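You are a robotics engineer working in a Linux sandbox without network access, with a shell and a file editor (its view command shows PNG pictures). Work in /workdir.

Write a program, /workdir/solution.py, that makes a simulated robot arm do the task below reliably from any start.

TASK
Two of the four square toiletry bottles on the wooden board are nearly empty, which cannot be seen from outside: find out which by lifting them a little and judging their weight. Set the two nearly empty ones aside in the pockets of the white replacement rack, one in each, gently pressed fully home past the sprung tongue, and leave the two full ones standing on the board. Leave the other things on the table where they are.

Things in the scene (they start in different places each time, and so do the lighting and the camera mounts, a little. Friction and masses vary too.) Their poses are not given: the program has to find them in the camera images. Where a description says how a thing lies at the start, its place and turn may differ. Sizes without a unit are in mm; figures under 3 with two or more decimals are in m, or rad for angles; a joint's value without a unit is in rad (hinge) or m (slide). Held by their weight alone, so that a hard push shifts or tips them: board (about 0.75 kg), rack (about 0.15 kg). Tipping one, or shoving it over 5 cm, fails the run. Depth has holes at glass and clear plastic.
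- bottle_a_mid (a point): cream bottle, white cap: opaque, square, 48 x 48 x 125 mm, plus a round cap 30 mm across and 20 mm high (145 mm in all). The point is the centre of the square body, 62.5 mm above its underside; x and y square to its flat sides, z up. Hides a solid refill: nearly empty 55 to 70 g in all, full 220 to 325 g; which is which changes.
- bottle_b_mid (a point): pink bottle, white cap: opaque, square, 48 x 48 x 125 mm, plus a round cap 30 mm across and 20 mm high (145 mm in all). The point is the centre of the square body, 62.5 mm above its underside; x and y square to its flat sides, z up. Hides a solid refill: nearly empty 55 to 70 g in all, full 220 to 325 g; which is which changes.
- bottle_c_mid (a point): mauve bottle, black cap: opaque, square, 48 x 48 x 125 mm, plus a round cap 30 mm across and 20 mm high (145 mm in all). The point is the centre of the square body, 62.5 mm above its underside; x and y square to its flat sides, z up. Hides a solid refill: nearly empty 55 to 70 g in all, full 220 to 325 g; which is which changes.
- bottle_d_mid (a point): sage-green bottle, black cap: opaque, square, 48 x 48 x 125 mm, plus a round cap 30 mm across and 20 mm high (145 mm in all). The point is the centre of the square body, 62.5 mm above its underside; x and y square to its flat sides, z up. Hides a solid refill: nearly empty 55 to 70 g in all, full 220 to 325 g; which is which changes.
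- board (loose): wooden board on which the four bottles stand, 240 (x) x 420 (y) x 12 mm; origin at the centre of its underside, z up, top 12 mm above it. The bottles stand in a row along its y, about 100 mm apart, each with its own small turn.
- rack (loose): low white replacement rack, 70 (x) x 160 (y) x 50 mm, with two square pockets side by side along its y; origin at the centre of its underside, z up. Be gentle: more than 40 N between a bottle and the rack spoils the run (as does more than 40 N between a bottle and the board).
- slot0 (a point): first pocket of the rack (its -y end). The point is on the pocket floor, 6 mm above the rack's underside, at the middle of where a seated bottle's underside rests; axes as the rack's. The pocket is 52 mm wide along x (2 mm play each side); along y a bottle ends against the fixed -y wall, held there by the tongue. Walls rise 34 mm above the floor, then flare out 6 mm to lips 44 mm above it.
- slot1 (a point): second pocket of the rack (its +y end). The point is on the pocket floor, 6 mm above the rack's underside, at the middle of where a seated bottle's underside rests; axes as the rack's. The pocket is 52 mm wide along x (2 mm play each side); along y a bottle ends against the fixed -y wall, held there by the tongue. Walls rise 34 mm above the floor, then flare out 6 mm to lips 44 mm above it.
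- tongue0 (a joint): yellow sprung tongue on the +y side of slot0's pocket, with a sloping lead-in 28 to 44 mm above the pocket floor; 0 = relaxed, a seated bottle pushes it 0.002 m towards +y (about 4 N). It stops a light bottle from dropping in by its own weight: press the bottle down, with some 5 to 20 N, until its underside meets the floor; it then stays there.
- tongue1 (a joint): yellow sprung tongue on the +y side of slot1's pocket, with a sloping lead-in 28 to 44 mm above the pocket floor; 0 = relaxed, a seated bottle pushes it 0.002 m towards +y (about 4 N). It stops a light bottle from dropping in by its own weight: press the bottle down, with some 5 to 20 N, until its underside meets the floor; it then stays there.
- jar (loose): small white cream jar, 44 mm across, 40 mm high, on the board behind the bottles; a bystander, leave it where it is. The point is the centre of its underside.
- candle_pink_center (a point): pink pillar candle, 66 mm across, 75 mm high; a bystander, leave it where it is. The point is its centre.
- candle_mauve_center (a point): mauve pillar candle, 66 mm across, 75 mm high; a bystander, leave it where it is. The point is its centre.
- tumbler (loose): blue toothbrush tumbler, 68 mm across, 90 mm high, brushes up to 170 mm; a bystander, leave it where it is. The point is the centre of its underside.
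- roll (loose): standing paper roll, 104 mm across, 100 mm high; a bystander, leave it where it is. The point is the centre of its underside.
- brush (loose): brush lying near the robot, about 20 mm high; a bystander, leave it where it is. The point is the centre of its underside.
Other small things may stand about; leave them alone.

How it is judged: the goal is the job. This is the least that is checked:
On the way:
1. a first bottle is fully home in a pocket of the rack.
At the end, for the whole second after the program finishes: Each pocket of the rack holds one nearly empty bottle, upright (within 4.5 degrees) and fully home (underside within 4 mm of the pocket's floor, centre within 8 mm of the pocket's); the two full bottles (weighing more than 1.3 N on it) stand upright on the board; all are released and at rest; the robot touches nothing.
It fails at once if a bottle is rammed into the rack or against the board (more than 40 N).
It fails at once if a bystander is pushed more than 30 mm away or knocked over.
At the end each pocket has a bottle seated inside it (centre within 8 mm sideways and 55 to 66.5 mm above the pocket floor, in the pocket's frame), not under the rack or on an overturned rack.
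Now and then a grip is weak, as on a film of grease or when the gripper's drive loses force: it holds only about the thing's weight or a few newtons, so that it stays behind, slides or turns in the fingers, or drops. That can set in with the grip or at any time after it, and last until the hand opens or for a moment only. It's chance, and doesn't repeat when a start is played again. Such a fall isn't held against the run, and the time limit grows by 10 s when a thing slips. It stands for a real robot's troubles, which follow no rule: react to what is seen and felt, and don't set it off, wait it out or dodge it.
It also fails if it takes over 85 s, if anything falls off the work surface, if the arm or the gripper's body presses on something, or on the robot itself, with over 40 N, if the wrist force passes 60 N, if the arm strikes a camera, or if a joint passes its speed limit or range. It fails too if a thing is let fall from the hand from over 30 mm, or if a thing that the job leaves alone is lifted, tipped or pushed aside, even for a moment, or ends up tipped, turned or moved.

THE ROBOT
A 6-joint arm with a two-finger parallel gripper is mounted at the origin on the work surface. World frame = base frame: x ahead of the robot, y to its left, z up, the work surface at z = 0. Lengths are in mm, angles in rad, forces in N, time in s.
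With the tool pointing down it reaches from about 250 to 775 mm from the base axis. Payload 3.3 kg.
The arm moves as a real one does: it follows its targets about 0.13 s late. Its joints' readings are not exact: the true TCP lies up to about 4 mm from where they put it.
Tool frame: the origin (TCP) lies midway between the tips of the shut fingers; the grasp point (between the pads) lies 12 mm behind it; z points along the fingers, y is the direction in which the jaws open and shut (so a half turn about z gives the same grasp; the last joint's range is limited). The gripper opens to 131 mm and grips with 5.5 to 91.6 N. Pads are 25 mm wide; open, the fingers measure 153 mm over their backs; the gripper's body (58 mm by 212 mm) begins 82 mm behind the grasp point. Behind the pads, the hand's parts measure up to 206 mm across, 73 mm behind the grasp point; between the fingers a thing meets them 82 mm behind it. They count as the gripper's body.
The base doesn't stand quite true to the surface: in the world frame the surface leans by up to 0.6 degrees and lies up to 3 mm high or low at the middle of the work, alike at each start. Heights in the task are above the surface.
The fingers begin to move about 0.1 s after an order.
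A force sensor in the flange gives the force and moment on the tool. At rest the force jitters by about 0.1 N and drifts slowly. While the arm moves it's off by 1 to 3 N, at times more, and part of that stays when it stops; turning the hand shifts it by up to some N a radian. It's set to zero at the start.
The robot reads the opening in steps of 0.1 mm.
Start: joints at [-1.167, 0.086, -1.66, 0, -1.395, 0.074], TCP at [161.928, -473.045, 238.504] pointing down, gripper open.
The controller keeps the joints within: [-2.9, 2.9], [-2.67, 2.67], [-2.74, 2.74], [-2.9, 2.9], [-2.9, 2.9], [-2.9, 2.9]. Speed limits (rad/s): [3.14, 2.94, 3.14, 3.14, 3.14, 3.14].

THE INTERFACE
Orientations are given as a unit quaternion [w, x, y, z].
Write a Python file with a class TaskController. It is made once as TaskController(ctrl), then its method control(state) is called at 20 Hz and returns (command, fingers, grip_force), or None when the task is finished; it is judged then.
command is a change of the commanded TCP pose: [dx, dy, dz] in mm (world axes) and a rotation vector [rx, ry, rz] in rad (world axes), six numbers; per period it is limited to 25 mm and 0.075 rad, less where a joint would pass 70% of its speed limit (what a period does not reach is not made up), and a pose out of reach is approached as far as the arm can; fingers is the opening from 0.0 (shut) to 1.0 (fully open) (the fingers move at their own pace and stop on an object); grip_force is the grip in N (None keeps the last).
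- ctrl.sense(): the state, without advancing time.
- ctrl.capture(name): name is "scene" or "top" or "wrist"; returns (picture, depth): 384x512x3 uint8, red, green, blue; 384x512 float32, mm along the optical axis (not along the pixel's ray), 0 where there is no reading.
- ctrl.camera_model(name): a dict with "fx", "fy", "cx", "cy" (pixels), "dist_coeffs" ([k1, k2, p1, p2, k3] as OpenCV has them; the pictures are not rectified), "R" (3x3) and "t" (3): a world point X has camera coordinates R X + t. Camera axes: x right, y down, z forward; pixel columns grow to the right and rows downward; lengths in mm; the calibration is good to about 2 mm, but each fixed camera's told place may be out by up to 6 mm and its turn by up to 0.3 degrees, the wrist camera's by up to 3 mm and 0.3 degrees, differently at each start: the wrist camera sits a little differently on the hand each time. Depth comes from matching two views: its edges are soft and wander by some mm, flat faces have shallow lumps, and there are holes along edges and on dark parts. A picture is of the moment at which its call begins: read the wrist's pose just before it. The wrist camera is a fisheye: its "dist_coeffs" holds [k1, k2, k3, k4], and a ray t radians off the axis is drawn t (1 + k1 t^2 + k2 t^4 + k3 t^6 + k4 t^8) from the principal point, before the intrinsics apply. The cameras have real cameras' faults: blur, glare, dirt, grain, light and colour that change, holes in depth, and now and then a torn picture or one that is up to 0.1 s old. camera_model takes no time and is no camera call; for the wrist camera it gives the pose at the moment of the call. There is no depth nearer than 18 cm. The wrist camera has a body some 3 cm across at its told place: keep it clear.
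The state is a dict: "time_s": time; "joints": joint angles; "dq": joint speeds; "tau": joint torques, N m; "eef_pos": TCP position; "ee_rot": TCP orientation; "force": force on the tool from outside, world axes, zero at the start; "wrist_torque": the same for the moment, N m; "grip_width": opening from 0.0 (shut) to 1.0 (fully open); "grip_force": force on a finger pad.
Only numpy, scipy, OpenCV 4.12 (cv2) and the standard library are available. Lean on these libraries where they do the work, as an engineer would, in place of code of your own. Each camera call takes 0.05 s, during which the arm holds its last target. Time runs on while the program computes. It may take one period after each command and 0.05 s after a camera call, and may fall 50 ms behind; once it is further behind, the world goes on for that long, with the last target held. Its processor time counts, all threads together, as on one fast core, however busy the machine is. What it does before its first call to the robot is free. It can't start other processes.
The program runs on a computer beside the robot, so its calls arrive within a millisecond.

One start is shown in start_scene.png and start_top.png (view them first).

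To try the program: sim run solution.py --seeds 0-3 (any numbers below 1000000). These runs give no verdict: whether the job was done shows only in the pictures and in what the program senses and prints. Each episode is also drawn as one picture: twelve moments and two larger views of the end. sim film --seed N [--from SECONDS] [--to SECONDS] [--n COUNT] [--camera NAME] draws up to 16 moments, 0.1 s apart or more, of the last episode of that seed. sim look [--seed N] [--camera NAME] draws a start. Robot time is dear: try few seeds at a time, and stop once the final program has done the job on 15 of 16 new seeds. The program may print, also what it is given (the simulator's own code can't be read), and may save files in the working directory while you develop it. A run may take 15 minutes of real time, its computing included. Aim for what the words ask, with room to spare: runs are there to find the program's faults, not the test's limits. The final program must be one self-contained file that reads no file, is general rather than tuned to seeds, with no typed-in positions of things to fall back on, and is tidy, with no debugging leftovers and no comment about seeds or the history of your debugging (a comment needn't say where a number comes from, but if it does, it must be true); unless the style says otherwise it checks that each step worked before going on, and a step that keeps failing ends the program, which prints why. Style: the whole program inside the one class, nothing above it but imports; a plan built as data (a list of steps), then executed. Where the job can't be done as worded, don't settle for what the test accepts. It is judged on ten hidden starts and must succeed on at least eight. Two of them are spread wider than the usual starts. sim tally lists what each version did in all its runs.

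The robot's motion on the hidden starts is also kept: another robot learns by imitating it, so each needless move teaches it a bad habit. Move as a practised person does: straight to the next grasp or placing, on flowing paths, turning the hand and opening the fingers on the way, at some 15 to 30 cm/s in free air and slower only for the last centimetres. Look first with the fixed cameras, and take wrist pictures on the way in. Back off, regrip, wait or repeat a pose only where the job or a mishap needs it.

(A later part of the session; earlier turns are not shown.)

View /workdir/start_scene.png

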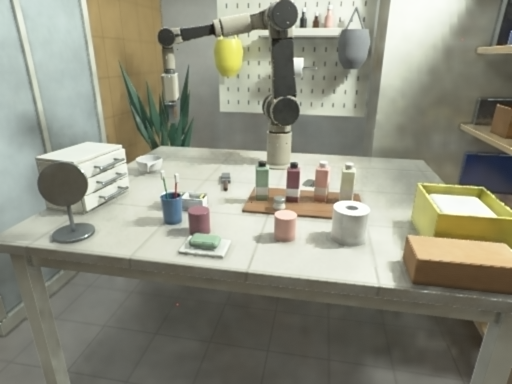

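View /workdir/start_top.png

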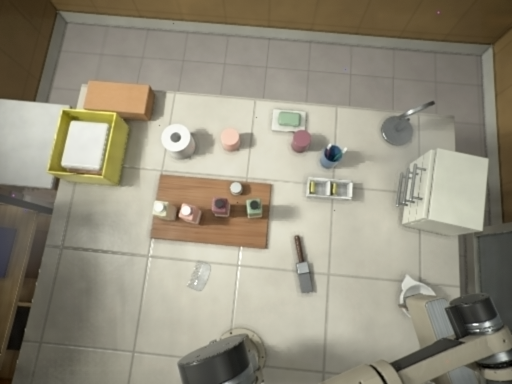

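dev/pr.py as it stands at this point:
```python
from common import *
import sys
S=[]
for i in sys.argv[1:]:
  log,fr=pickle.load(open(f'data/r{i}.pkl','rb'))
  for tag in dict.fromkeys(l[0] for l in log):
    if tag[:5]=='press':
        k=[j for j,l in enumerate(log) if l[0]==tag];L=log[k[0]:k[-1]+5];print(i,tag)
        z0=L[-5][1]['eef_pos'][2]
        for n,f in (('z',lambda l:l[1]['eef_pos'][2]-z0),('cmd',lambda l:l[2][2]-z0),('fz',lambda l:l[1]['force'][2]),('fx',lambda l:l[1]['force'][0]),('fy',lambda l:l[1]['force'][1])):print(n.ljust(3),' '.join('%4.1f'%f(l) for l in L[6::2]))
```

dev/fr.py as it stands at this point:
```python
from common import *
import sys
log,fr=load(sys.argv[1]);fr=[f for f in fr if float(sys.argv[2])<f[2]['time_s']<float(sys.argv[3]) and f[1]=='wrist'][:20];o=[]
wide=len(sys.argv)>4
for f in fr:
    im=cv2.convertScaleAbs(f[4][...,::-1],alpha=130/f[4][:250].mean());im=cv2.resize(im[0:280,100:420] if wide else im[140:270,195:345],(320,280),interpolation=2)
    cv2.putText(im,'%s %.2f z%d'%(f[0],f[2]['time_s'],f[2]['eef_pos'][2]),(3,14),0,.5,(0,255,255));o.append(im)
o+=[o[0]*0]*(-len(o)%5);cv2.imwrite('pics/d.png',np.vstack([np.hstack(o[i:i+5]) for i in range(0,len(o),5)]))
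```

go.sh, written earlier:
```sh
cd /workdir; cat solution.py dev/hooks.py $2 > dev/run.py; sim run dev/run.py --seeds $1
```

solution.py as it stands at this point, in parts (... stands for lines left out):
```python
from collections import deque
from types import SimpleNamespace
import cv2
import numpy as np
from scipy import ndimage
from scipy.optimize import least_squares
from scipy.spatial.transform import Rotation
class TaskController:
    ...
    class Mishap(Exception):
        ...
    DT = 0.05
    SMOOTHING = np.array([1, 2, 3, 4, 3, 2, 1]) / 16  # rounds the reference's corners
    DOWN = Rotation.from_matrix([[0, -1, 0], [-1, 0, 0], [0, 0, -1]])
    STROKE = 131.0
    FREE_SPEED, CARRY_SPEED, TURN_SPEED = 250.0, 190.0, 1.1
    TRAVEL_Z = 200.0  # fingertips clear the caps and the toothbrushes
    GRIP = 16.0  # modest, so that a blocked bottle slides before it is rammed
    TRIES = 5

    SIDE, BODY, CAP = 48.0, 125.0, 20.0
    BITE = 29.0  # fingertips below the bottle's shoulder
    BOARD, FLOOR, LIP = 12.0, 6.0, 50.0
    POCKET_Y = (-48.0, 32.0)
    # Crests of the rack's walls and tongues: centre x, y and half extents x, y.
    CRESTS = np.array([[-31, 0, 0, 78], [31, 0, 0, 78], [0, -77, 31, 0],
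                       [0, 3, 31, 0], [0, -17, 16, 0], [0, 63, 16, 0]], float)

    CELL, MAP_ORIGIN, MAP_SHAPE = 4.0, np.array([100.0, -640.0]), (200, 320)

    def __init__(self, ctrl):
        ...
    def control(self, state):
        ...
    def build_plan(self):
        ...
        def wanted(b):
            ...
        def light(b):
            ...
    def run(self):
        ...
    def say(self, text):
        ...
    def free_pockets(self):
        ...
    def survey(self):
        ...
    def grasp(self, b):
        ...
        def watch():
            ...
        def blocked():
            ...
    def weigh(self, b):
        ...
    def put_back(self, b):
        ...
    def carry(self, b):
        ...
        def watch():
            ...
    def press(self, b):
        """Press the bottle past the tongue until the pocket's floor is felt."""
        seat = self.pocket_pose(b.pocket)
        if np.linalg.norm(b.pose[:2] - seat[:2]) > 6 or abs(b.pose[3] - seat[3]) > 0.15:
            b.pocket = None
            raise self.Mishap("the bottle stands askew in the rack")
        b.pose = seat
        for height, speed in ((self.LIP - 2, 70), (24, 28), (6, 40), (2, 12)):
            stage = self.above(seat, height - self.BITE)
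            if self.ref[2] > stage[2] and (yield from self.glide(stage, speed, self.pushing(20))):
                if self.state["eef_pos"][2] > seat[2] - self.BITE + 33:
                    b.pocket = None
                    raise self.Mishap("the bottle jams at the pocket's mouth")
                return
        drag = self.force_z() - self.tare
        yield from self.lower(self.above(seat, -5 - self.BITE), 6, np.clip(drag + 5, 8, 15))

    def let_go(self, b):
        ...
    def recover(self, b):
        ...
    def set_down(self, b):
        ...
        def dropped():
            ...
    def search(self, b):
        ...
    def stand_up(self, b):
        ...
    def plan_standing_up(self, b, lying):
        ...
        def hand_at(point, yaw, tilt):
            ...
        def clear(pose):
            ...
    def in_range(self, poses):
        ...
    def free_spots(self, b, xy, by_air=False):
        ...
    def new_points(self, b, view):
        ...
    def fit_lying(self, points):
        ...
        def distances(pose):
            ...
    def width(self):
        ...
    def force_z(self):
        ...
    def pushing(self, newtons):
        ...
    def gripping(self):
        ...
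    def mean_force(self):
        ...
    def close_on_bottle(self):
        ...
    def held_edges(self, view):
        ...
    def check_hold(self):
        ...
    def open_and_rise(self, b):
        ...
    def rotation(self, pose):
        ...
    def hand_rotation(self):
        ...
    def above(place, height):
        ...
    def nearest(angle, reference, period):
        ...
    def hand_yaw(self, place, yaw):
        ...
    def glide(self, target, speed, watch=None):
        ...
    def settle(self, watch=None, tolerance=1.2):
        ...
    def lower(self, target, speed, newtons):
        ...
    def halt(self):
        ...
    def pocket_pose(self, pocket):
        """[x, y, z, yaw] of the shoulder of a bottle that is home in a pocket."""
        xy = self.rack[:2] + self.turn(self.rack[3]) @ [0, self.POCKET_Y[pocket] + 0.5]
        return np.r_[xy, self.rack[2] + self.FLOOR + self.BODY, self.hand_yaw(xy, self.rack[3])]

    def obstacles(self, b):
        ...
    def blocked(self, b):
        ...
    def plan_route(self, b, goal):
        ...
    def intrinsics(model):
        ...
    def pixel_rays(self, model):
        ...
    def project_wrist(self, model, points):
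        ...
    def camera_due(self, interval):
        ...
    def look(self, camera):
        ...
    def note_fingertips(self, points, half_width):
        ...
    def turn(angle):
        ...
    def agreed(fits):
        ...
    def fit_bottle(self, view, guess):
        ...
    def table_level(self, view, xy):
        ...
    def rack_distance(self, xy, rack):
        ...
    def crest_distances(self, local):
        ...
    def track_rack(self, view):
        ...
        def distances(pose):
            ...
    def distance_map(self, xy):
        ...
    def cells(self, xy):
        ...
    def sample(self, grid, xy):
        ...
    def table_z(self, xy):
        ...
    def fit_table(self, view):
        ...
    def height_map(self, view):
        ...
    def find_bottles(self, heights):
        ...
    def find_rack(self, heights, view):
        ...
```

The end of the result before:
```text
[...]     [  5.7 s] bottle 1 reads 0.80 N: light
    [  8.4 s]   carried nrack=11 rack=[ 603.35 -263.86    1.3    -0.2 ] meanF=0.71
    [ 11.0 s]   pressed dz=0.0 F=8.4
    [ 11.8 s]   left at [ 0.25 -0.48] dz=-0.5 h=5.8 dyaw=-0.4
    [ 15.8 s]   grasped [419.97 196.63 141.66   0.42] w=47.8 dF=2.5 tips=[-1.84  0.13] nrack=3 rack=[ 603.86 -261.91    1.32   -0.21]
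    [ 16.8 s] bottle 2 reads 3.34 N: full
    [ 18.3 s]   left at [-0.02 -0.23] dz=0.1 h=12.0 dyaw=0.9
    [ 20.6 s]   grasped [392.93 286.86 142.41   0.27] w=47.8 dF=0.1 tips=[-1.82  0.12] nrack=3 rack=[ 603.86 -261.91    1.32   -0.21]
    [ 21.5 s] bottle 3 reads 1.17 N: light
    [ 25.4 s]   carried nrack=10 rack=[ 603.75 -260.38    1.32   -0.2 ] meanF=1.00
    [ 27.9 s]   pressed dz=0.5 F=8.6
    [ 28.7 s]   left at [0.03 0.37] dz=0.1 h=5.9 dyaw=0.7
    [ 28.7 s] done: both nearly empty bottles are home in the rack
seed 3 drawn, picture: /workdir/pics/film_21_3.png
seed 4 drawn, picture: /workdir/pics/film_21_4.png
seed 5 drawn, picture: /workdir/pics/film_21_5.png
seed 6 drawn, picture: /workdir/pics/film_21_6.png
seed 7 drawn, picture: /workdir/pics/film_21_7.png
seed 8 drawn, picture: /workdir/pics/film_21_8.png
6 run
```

```bash
cd /workdir; sed -i 's/L\[6::2\]/L[10:44]/' dev/pr.py; python3 dev/pr.py 34085 14601 12526 22958 | grep -v cmd; python3 dev/fr.py 22958 12.8 18.5 w
```

View /workdir/pics/d.png

View /workdir/pics/film_21_6.png

```text
34085 press1
z   49.6 46.9 44.7 42.9 41.3 39.9 38.6 37.2 35.7 34.5 33.4 32.2 31.0 29.5 28.0 26.4 24.6 22.4 20.4 18.3 16.4 14.4 12.5 10.6  8.8  7.3  6.0  5.0  4.2  3.6  3.1  2.6  2.1  1.7
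fz  -0.9 -0.8 -1.4 -1.3 -1.0 -0.9 -0.7 -0.7 -0.1  2.2  3.4  4.1  4.8  5.4  6.0  0.5  1.7  1.1  1.9  2.2  3.0  2.8  2.0  1.9  2.2  2.3  2.4  2.1  2.2  1.7  2.1  2.3  2.2  2.2
fx   0.4  0.1  0.0  0.6  0.9  0.2  0.3 -0.0  0.5 -0.0  0.1 -0.1  0.8  0.6  0.7  2.1  0.1  0.6  1.3  0.2 -0.1 -0.1  0.3  0.2  0.3  0.0 -0.2 -0.1 -0.1  0.2  0.2  0.5  0.7  0.5
fy  -1.0 -0.5 -0.6  0.1 -0.1 -0.2 -0.3 -0.4 -1.0 -2.1 -3.3 -3.8 -3.8 -3.5 -3.4 -0.6 -2.4 -2.7 -2.2 -2.4 -3.1 -2.7 -3.2 -2.5 -2.2 -2.2 -2.2 -2.3 -2.5 -2.1 -2.1 -2.2 -2.6 -2.5
34085 press3
z   47.8 45.2 43.0 41.2 39.6 38.2 36.9 35.7 34.5 33.4 32.1 30.5 28.9 27.5 26.0 24.1 22.3 20.4 18.6 16.7 14.8 12.8 10.8  8.9  7.2  5.6  4.3  3.3  2.5  1.9  1.3  0.8  0.3  0.0
fz  -0.9 -0.8 -1.1 -0.7 -0.9 -1.2  0.9  3.2  3.7  5.4  3.2  3.5  4.9 11.3  3.6  1.8  1.6  1.9  2.0  2.3  2.7  2.5  2.3  2.2  2.0  1.9  2.3  2.0  2.4  2.6  2.2  1.7  1.9  7.7
fx   0.3  0.6  0.1  0.4 -0.0 -0.1  0.2  0.2  0.8  0.7  1.2  0.5  0.6  0.7  0.6  1.1  1.5  0.4  1.1  1.4  1.0  0.6  0.9  0.7  0.4  0.4  0.3  0.2  0.3  0.2  0.7  0.2  0.5 -0.8
fy  -1.2 -0.3 -0.1 -0.2  0.0 -0.5 -0.4 -2.3 -3.4 -3.2 -2.2 -2.9 -3.6 -4.0 -2.9 -2.1 -2.6 -2.4 -2.6 -3.3 -2.6 -3.0 -2.5 -2.6 -2.7 -3.3 -2.7 -3.0 -3.0 -3.0 -3.1 -2.7 -3.2 -4.0
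14601 press1
z   47.8 45.4 43.5 42.0 40.6 39.2 37.8 36.4 35.1 33.9 32.5 31.0 29.6 28.3 27.2 25.5 23.4 21.2 19.1 17.0 15.0 13.0 11.2  9.4  7.9  6.6  5.6  4.8  4.2  3.6  3.1  2.7  2.3  1.8
fz  -0.7 -0.8 -0.7 -0.1 -0.3 -0.2 -0.5  0.8  2.3  2.0  1.6  1.7  4.7  5.2  5.1  3.3  2.3  2.3  2.4  1.9  2.6  2.0  2.8  2.6  2.0  1.9  2.1  2.1  2.0  1.9  2.2  2.1  2.0  2.5
fx  -0.3 -0.6 -0.5  0.5 -0.2 -0.4 -0.8 -1.1 -0.7 -0.5 -0.6 -0.2 -0.6 -0.3 -1.4  0.3 -0.5 -0.6 -0.1 -0.8 -0.7 -0.4 -0.3 -0.5 -0.8 -1.1 -1.1 -1.4 -1.0 -0.9 -0.5 -0.6 -0.6 -0.3
fy   1.3  1.8  2.1  2.0  1.9  1.9  1.9  1.1  0.3  0.8  1.3  0.7  0.3  0.5 -1.6  2.1  2.7  2.1  0.7  0.2  0.0  0.3  0.9  1.3  1.0  0.9  0.8  0.7  0.7  0.4  0.6  0.8  1.0  0.9
14601 press4
z   50.2 47.5 45.2 43.2 41.6 40.2 38.8 37.5 36.2 35.1 33.7 32.2 30.7 29.2 27.9 26.5 24.8 22.7 20.7 18.6 16.6 14.7 12.7 10.8  9.0  7.5  6.2  5.2  4.4  3.8  3.3  2.8  2.3  1.9
fz   0.1 -0.6 -0.4 -0.2 -0.2 -0.0  0.2  1.5  2.4  2.3  2.5  1.6  2.0  4.6  6.0 -0.9  2.3  2.3  1.8  2.4  2.6  2.7  2.6  2.4  1.2  1.4  1.9  2.4  1.8  2.3  2.4  1.8  2.1  1.7
fx  -1.1 -1.6 -0.8 -0.9 -0.9 -0.3 -0.9 -0.8 -1.4 -1.1 -0.8 -0.7 -1.2 -0.9 -1.2 -0.7 -0.4 -0.2 -0.7 -0.8 -0.8 -1.0 -1.0 -0.1 -0.8 -0.8 -0.7 -1.2 -0.8 -1.1 -0.8 -0.9 -1.0 -1.4
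fy   1.8  1.7  2.3  1.7  2.3  1.3  2.1  0.8 -0.0 -0.4  0.3  0.7 -0.1 -0.2 -0.7  2.3  0.9  1.1  0.2  0.5  0.8  0.2  0.2  0.4  0.2 -0.1  0.4  0.3  0.4  0.3  0.6  0.8  0.3  0.1
12526 press2
z   48.3 46.0 44.1 42.5 41.2 39.8 38.4 37.0 35.7 34.3 32.9 31.4 30.0 28.8 27.6 26.2 24.3 22.1 19.8 17.7 15.7 13.7 11.8 10.0  8.5  7.2  6.2  5.4  4.8  4.3  3.8  3.3  2.8  2.5
fz  -0.8 -1.0 -0.8 -1.0  0.2 -0.3 -0.2  1.1  0.6  1.5  0.9  1.1  4.4  5.4 10.3  2.6  3.2  3.0  2.3  2.6  2.5  2.9  2.0  1.9  2.2  2.5  2.6  2.6  2.3  2.8  2.4  2.8  2.7  3.0
fx   1.7  2.2  1.8  1.6  2.0  1.5  1.5  1.3  1.4  1.9  1.5  1.5  1.1  1.1  0.5  1.8  2.3  1.6  1.6  1.9  0.5  0.6  1.2  1.7  1.9  1.7  1.2  1.5  1.5  1.7  1.5  1.2  1.8  1.9
fy   0.5 -0.0  0.1  0.1 -0.1  0.1 -0.1 -0.8 -0.9 -1.0 -1.1 -0.8 -1.9 -1.5 -2.7 -0.2 -0.1  0.3  0.4  0.1 -0.1 -0.1 -0.4  0.2  0.1  0.4  0.3  0.9  1.4  0.7  0.6  1.1  1.0  1.0
12526 press3
z   48.3 46.2 44.4 42.9 41.6 40.3 39.0 37.6 36.4 35.1 33.7 32.3 30.8 29.4 28.2 26.9 25.2 23.2 21.1 19.0 17.0 15.0 13.0 11.1  9.4  7.8  6.6  5.6  4.8  4.2  3.6  3.2  2.7  2.2
fz  -1.2 -1.5 -0.7 -0.4 -0.2 -0.3 -0.5  0.2  1.9  1.2  1.4  1.9  1.2  4.2  4.7 -0.0  1.6  2.3  2.3  2.9  2.6  2.9  2.0  2.3  2.3  2.5  2.3  2.0  2.8  2.5  2.6  3.0  2.6  2.5
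fx   1.5  1.7  1.0  1.8  1.7  1.3  0.9  1.6  1.2  1.4  1.8  1.6  1.1  1.0  0.5  1.1  1.4  1.4  1.9  2.2  1.8  1.6  1.6  1.2  1.8  1.7  1.4  1.3  1.5  1.5  1.5  1.3  1.6  1.6
fy   0.0 -0.1 -0.3 -0.5  0.5 -0.1 -0.1 -1.2 -2.2 -1.0 -1.7 -1.6 -1.3 -1.4 -1.8  0.6 -0.9 -0.8 -0.9 -0.6 -1.2 -0.1 -0.9 -0.4 -0.4 -0.5 -0.1  0.1  0.0 -0.4 -0.1  0.3  0.1  0.3
22958 press2
z   50.2 47.5 45.3 43.4 41.9 40.5 39.1 37.7 36.3 34.9 33.6 32.3 30.9 29.5 28.3 27.1 25.3 23.3 21.1 19.0 17.0 15.0 13.0 11.1  9.3  7.8  6.5  5.5  4.7  4.1  3.6  3.1  2.6  2.2
fz   0.1  0.0 -0.1 -0.2 -0.1 -0.1 -0.3 -0.4  0.7  1.7  1.7  1.7  2.2  5.0  5.7  2.2  2.0  2.3  2.5  2.7  2.8  2.8  2.3  2.0  2.4  2.5  2.5  2.3  2.4  2.6  2.3  2.7  2.7  2.2
fx   1.1  2.2  2.1  1.9  1.6  1.9  1.0  1.7  1.6  1.4  1.8  1.4  2.6  1.4  1.6  3.3  1.8  1.3  1.9  1.7  1.6  2.2  2.0  2.0  1.6  1.5  2.0  1.0  1.6  1.1  1.3  1.4  1.4  1.3
fy  -1.5 -1.0 -1.3 -1.8 -0.9 -2.1 -1.2 -1.0 -2.0 -3.1 -3.2 -3.8 -3.7 -3.8 -3.8 -2.7 -1.7 -2.7 -3.1 -3.6 -2.5 -2.5 -3.3 -2.9 -4.0 -3.1 -2.7 -3.4 -3.5 -3.3 -3.3 -3.0 -3.0 -3.2
22958 press4
z   45.2 43.4 41.9 40.6 39.3 38.0 36.7 35.4 34.2 32.9 31.5 30.0 28.6 27.4 25.9 23.9 21.9 19.9 18.0 16.0 14.0 12.1 10.2  8.5  6.9  5.6  4.6  3.9  3.2  2.7  2.2  1.7  1.3  0.9
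fz  -0.9 -0.7 -0.8 -0.4 -0.4  0.2  2.2  2.5  2.9  3.2  2.5  4.9  5.2 14.8  4.1  2.1  1.3  2.2  2.3  2.4  2.4  2.5  3.0  2.8  2.5  2.5  2.7  3.4  2.6  2.6  2.8  3.0  3.2  3.2
fx   1.9  2.0  2.2  2.2  1.9  1.7  1.5  1.7  2.1  1.7  1.4  1.1  1.1 -0.1  1.5  1.6  1.3  1.2  1.8  1.6  1.1  1.0  1.9  1.2  1.3  1.4  2.1  1.7  1.8  1.3  1.6  1.3  1.6  1.5
fy  -2.0 -1.6 -1.6 -1.7 -1.7 -2.3 -3.1 -3.5 -4.0 -3.7 -3.8 -3.7 -3.7 -4.6 -2.9 -3.0 -3.0 -2.9 -2.4 -2.6 -3.0 -2.7 -2.5 -2.4 -2.6 -2.3 -2.1 -2.7 -2.4 -2.7 -3.1 -2.6 -2.8 -2.6
```

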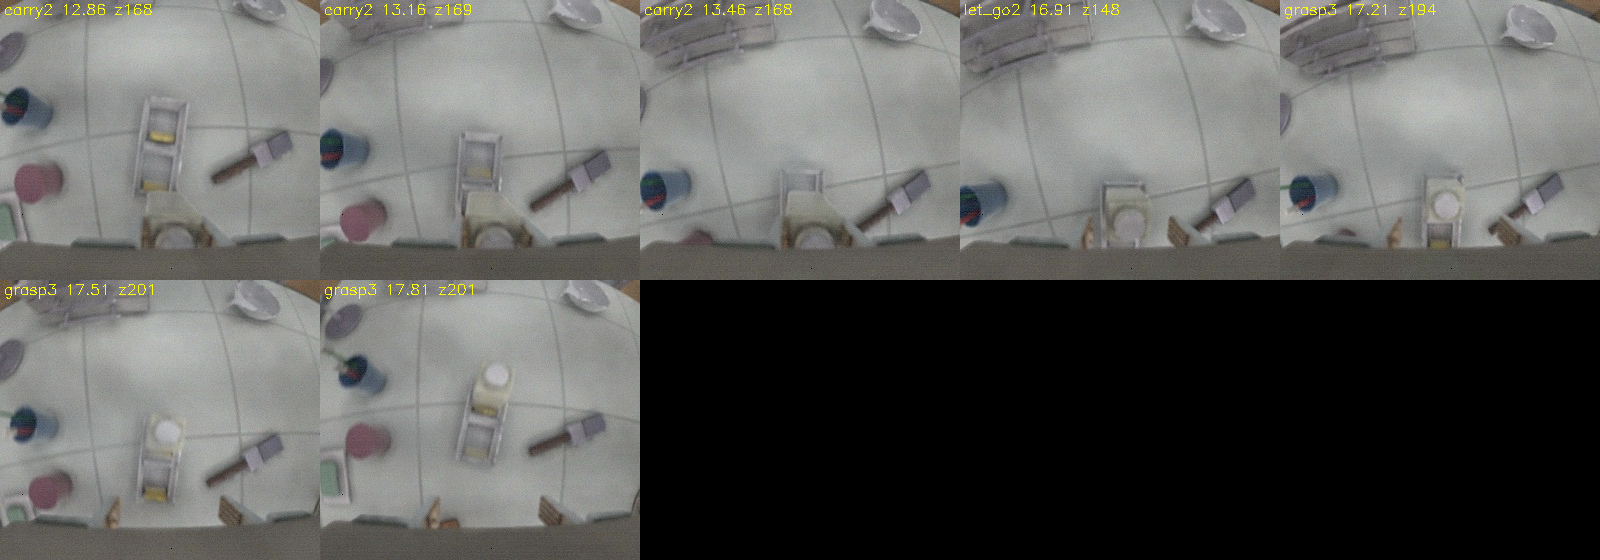

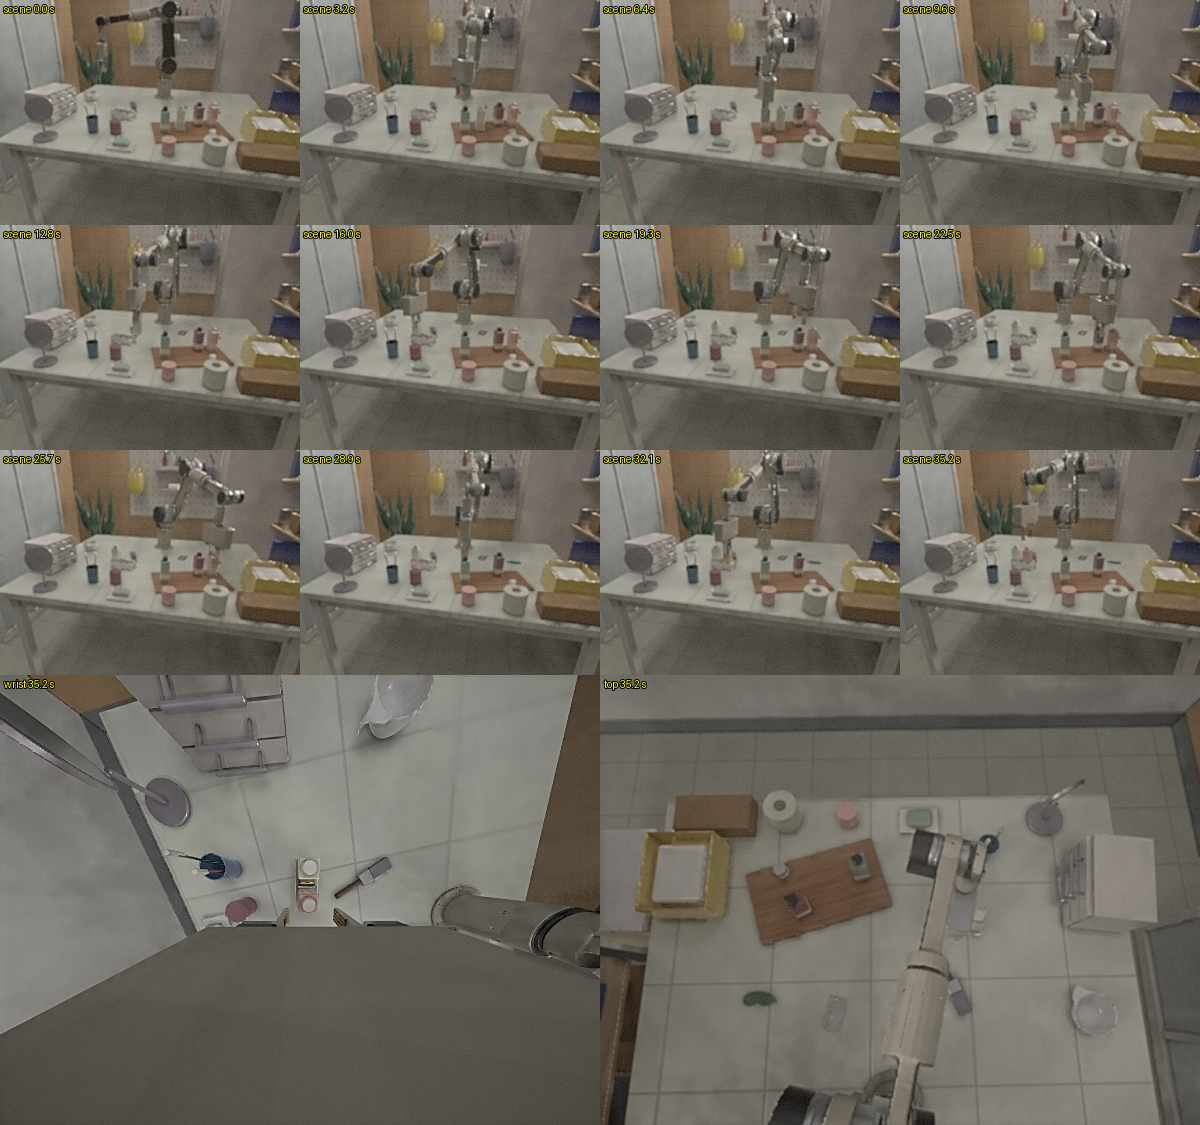

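```bash
cd /workdir; python3 - <<'E'
s=open('solution.py').read()
def rep(a,b):
    global s
    assert s.count(a)==1,(s.count(a),a); s=s.replace(a,b)
rep("((self.LIP - 2, 70), (24, 28), (6, 40), (2, 12))","((self.LIP - 4, 70), (33, 35), (25, 14), (6, 45), (2, 12))")
rep("POCKET_Y = (-48.0, 32.0)","POCKET_Y = (-50.2, 29.8)")
rep("self.POCKET_Y[pocket] + 0.5]","self.POCKET_Y[pocket]]")
open('solution.py','w').write(s)
E
cat > dev/inj.py <<'E'

_B3=TaskController
class TaskController(_B3):
    fired=None
    CASES={'69366':('carry',0.9,.4),'12912':('carry',1.3,.4),'14601':('carry',1.35,.4),'12526':('press',0.95,3.),
           '29521':('carry',1.5,.4),'22958':('carry',2.05,.4),'60154':('carry',1.0,.4),'34085':('carry',1.5,.1)}
    def inject(s,r):
        step,t,dur=s.CASES.get(s.id) or ('carry',.7+int(s.id)%13*.11,.4); now=s.state['time_s']
        if s.fired is None and s.tag.startswith(step) and now-s.t0>t: s.fired=now; s.say('INJECT')
        if s.fired and now-s.fired<dur and r[1]==0: return r[0],50/131,r[2]
        return r
E
sh dev/go.sh 2,4,5,8 dev/inj.py
```

```text
seed 2: ran (43.29 s, 0.19 s of it while the program computed)
  peaks (forces smoothed over 0.04 s; joint_speed as a share of its limit): {'wrist_N': 18.6, 'joint_speed': 0.41}
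  printed:
    id 69366
    [  4.2 s]   grasped [469.62   6.16 140.32  -0.22] w=47.8 dF=0.2 tips=[-2.79  1.44] nrack=3 rack=[ 616.54 -202.29    2.6     0.15]
    [  5.2 s] bottle 1 reads 1.39 N: light
    [  6.1 s] INJECT
    [  6.2 s] carry, bottle 1: the grip has gone slack
    [ 22.4 s]   grasped [ 422.09 -153.42  127.21   -0.35] w=48.0 dF=0.8 tips=[-2.69  1.33] nrack=2 rack=[ 618.38 -200.71    2.92    0.16]
    [ 24.1 s]   carried nrack=7 rack=[ 617.54 -200.97    2.34    0.16] meanF=0.76
    [ 26.8 s]   pressed dz=0.1 F=8.8
    [ 27.6 s]   left at [ 0.16 -0.05] dz=-1.2 h=5.1 dyaw=0.9
    [ 31.0 s]   grasped [453.   105.1  140.98  -0.29] w=47.8 dF=0.3 tips=[-2.68  1.32] nrack=3 rack=[ 618.69 -201.28    2.61    0.16]
    [ 32.0 s] weigh, bottle 2: the bottle has slipped in the fingers
    [ 35.1 s]   grasped [455.38 105.76 140.84  -0.28] w=47.8 dF=0.7 tips=[-2.68  1.32] nrack=3 rack=[ 618.69 -201.28    2.61    0.16]
    [ 36.0 s] bottle 2 reads 0.90 N: light
    [ 38.1 s]   carried nrack=10 rack=[ 617.89 -199.81    2.46    0.16] meanF=0.69
    [ 40.7 s]   pressed dz=-0.1 F=8.3
    [ 41.5 s]   left at [-0.17 -0.75] dz=-0.6 h=5.2 dyaw=-0.4
    [ 41.5 s] done: both nearly empty bottles are home in the rack
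seed 4: ran (11.58 s, 0.13 s of it while the program computed)
  peaks (forces smoothed over 0.04 s; joint_speed as a share of its limit): {'wrist_N': 2.08, 'joint_speed': 0.29}
  printed:
    id 14601
    [  3.9 s]   grasped [ 507.96 -117.2   136.51   -0.12] w=47.8 dF=1.3 tips=[0.85 1.08] nrack=3 rack=[ 525.3  -303.42   -1.82   -0.16]
    [  4.9 s] bottle 1 reads 1.36 N: light
    [  6.2 s] INJECT
    [  6.4 s] carry, bottle 1: the grip has gone slack
    [  8.2 s] stand_up, bottle 1: the fallen bottle lies where the hand cannot right it
    [  8.9 s] stand_up, bottle 1: the fallen bottle lies where the hand cannot right it
    [  9.8 s] stand_up, bottle 1: the fallen bottle lies where the hand cannot right it
    [ 10.2 s] stand_up, bottle 1: the fallen bottle lies where the hand cannot right it
    [ 10.2 s] stopped: stand_up keeps failing: the fallen bottle lies where the hand cannot right it
seed 5: ran (35.36 s, 0.16 s of it while the program computed)
  peaks (forces smoothed over 0.04 s; joint_speed as a share of its limit): {'wrist_N': 12.16, 'joint_speed': 0.33}
  printed:
    id 12526
    [  4.4 s]   grasped [476.62  47.16 139.38   0.34] w=47.8 dF=-0.0 tips=[2.67 1.58] nrack=3 rack=[ 619.52 -149.22    1.82   -0.1 ]
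    [  6.4 s] bottle 1 reads 2.62 N: full
    [  7.7 s]   left at [-0.25  0.92] dz=-0.2 h=11.4 dyaw=0.7
    [ 10.1 s]   grasped [459.7  158.87 140.34   0.02] w=48.1 dF=0.6 tips=[2.66 1.6 ] nrack=3 rack=[ 619.52 -149.22    1.82   -0.1 ]
    [ 11.0 s] bottle 2 reads 0.97 N: light
    [ 13.7 s]   carried nrack=11 rack=[ 620.93 -145.97    1.52   -0.09] meanF=0.90
    [ 14.7 s] INJECT
    [ 16.9 s]   pressed dz=-3.9 F=0.1
    [ 18.0 s] let_go, bottle 2: the bottle is not standing all the way down
    [ 19.9 s]   grasped [ 616.11 -198.1   161.98   -0.11] w=47.8 dF=0.4 tips=[2.66 1.6 ] nrack=12 rack=[ 621.31 -146.53    1.53   -0.1 ]
    [ 21.8 s]   pressed dz=-0.6 F=8.2
    [ 22.6 s]   left at [ 0.2  -0.18] dz=-1.2 h=5.4 dyaw=-1.0
    [ 26.5 s]   grasped [467.74 261.08 141.13  -0.1 ] w=48.0 dF=0.3 tips=[2.54 1.68] nrack=3 rack=[ 621.13 -146.72    1.6    -0.1 ]
    [ 27.4 s] bottle 3 reads 1.06 N: light
    [ 30.0 s]   carried nrack=9 rack=[ 620.86 -144.76    1.49   -0.09] meanF=1.16
    [ 32.8 s]   pressed dz=0.2 F=9.3
    [ 33.6 s]   left at [ 0.26 -0.58] dz=-0.3 h=5.5 dyaw=-1.3
    [ 33.6 s] done: both nearly empty bottles are home in the rack
seed 8: ran (16.33 s, 0.18 s of it while the program computed)
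  peaks (forces smoothed over 0.04 s; joint_speed as a share of its limit): {'wrist_N': 2.21, 'joint_speed': 0.24}
  printed:
    id 12912
    [  4.7 s]   grasped [497.   115.11 141.13   0.2 ] w=47.8 dF=1.6 tips=[-2.17  0.15] nrack=3 rack=[ 602.78 -266.49    0.93   -0.2 ]
    [  5.7 s] bottle 1 reads 0.80 N: light
    [  7.0 s] INJECT
    [  7.1 s] carry, bottle 1: the grip has gone slack
    [ 12.4 s] stand_up, bottle 1: the fallen bottle lies where the hand cannot right it
    [ 13.5 s] stand_up, bottle 1: the fallen bottle lies where the hand cannot right it
    [ 14.4 s] stand_up, bottle 1: the fallen bottle lies where the hand cannot right it
    [ 14.9 s] stand_up, bottle 1: the fallen bottle lies where the hand cannot right it
    [ 14.9 s] stopped: stand_up keeps failing: the fallen bottle lies where the hand cannot right it
seed 2 drawn, picture: /workdir/pics/film_25_2.png
seed 4 drawn, picture: /workdir/pics/film_25_4.png
seed 5 drawn, picture: /workdir/pics/film_25_5.png
seed 8 drawn, picture: /workdir/pics/film_25_8.png
4 run
```

View /workdir/pics/film_25_2.png

View /workdir/pics/film_25_4.png

View /workdir/pics/film_25_8.png

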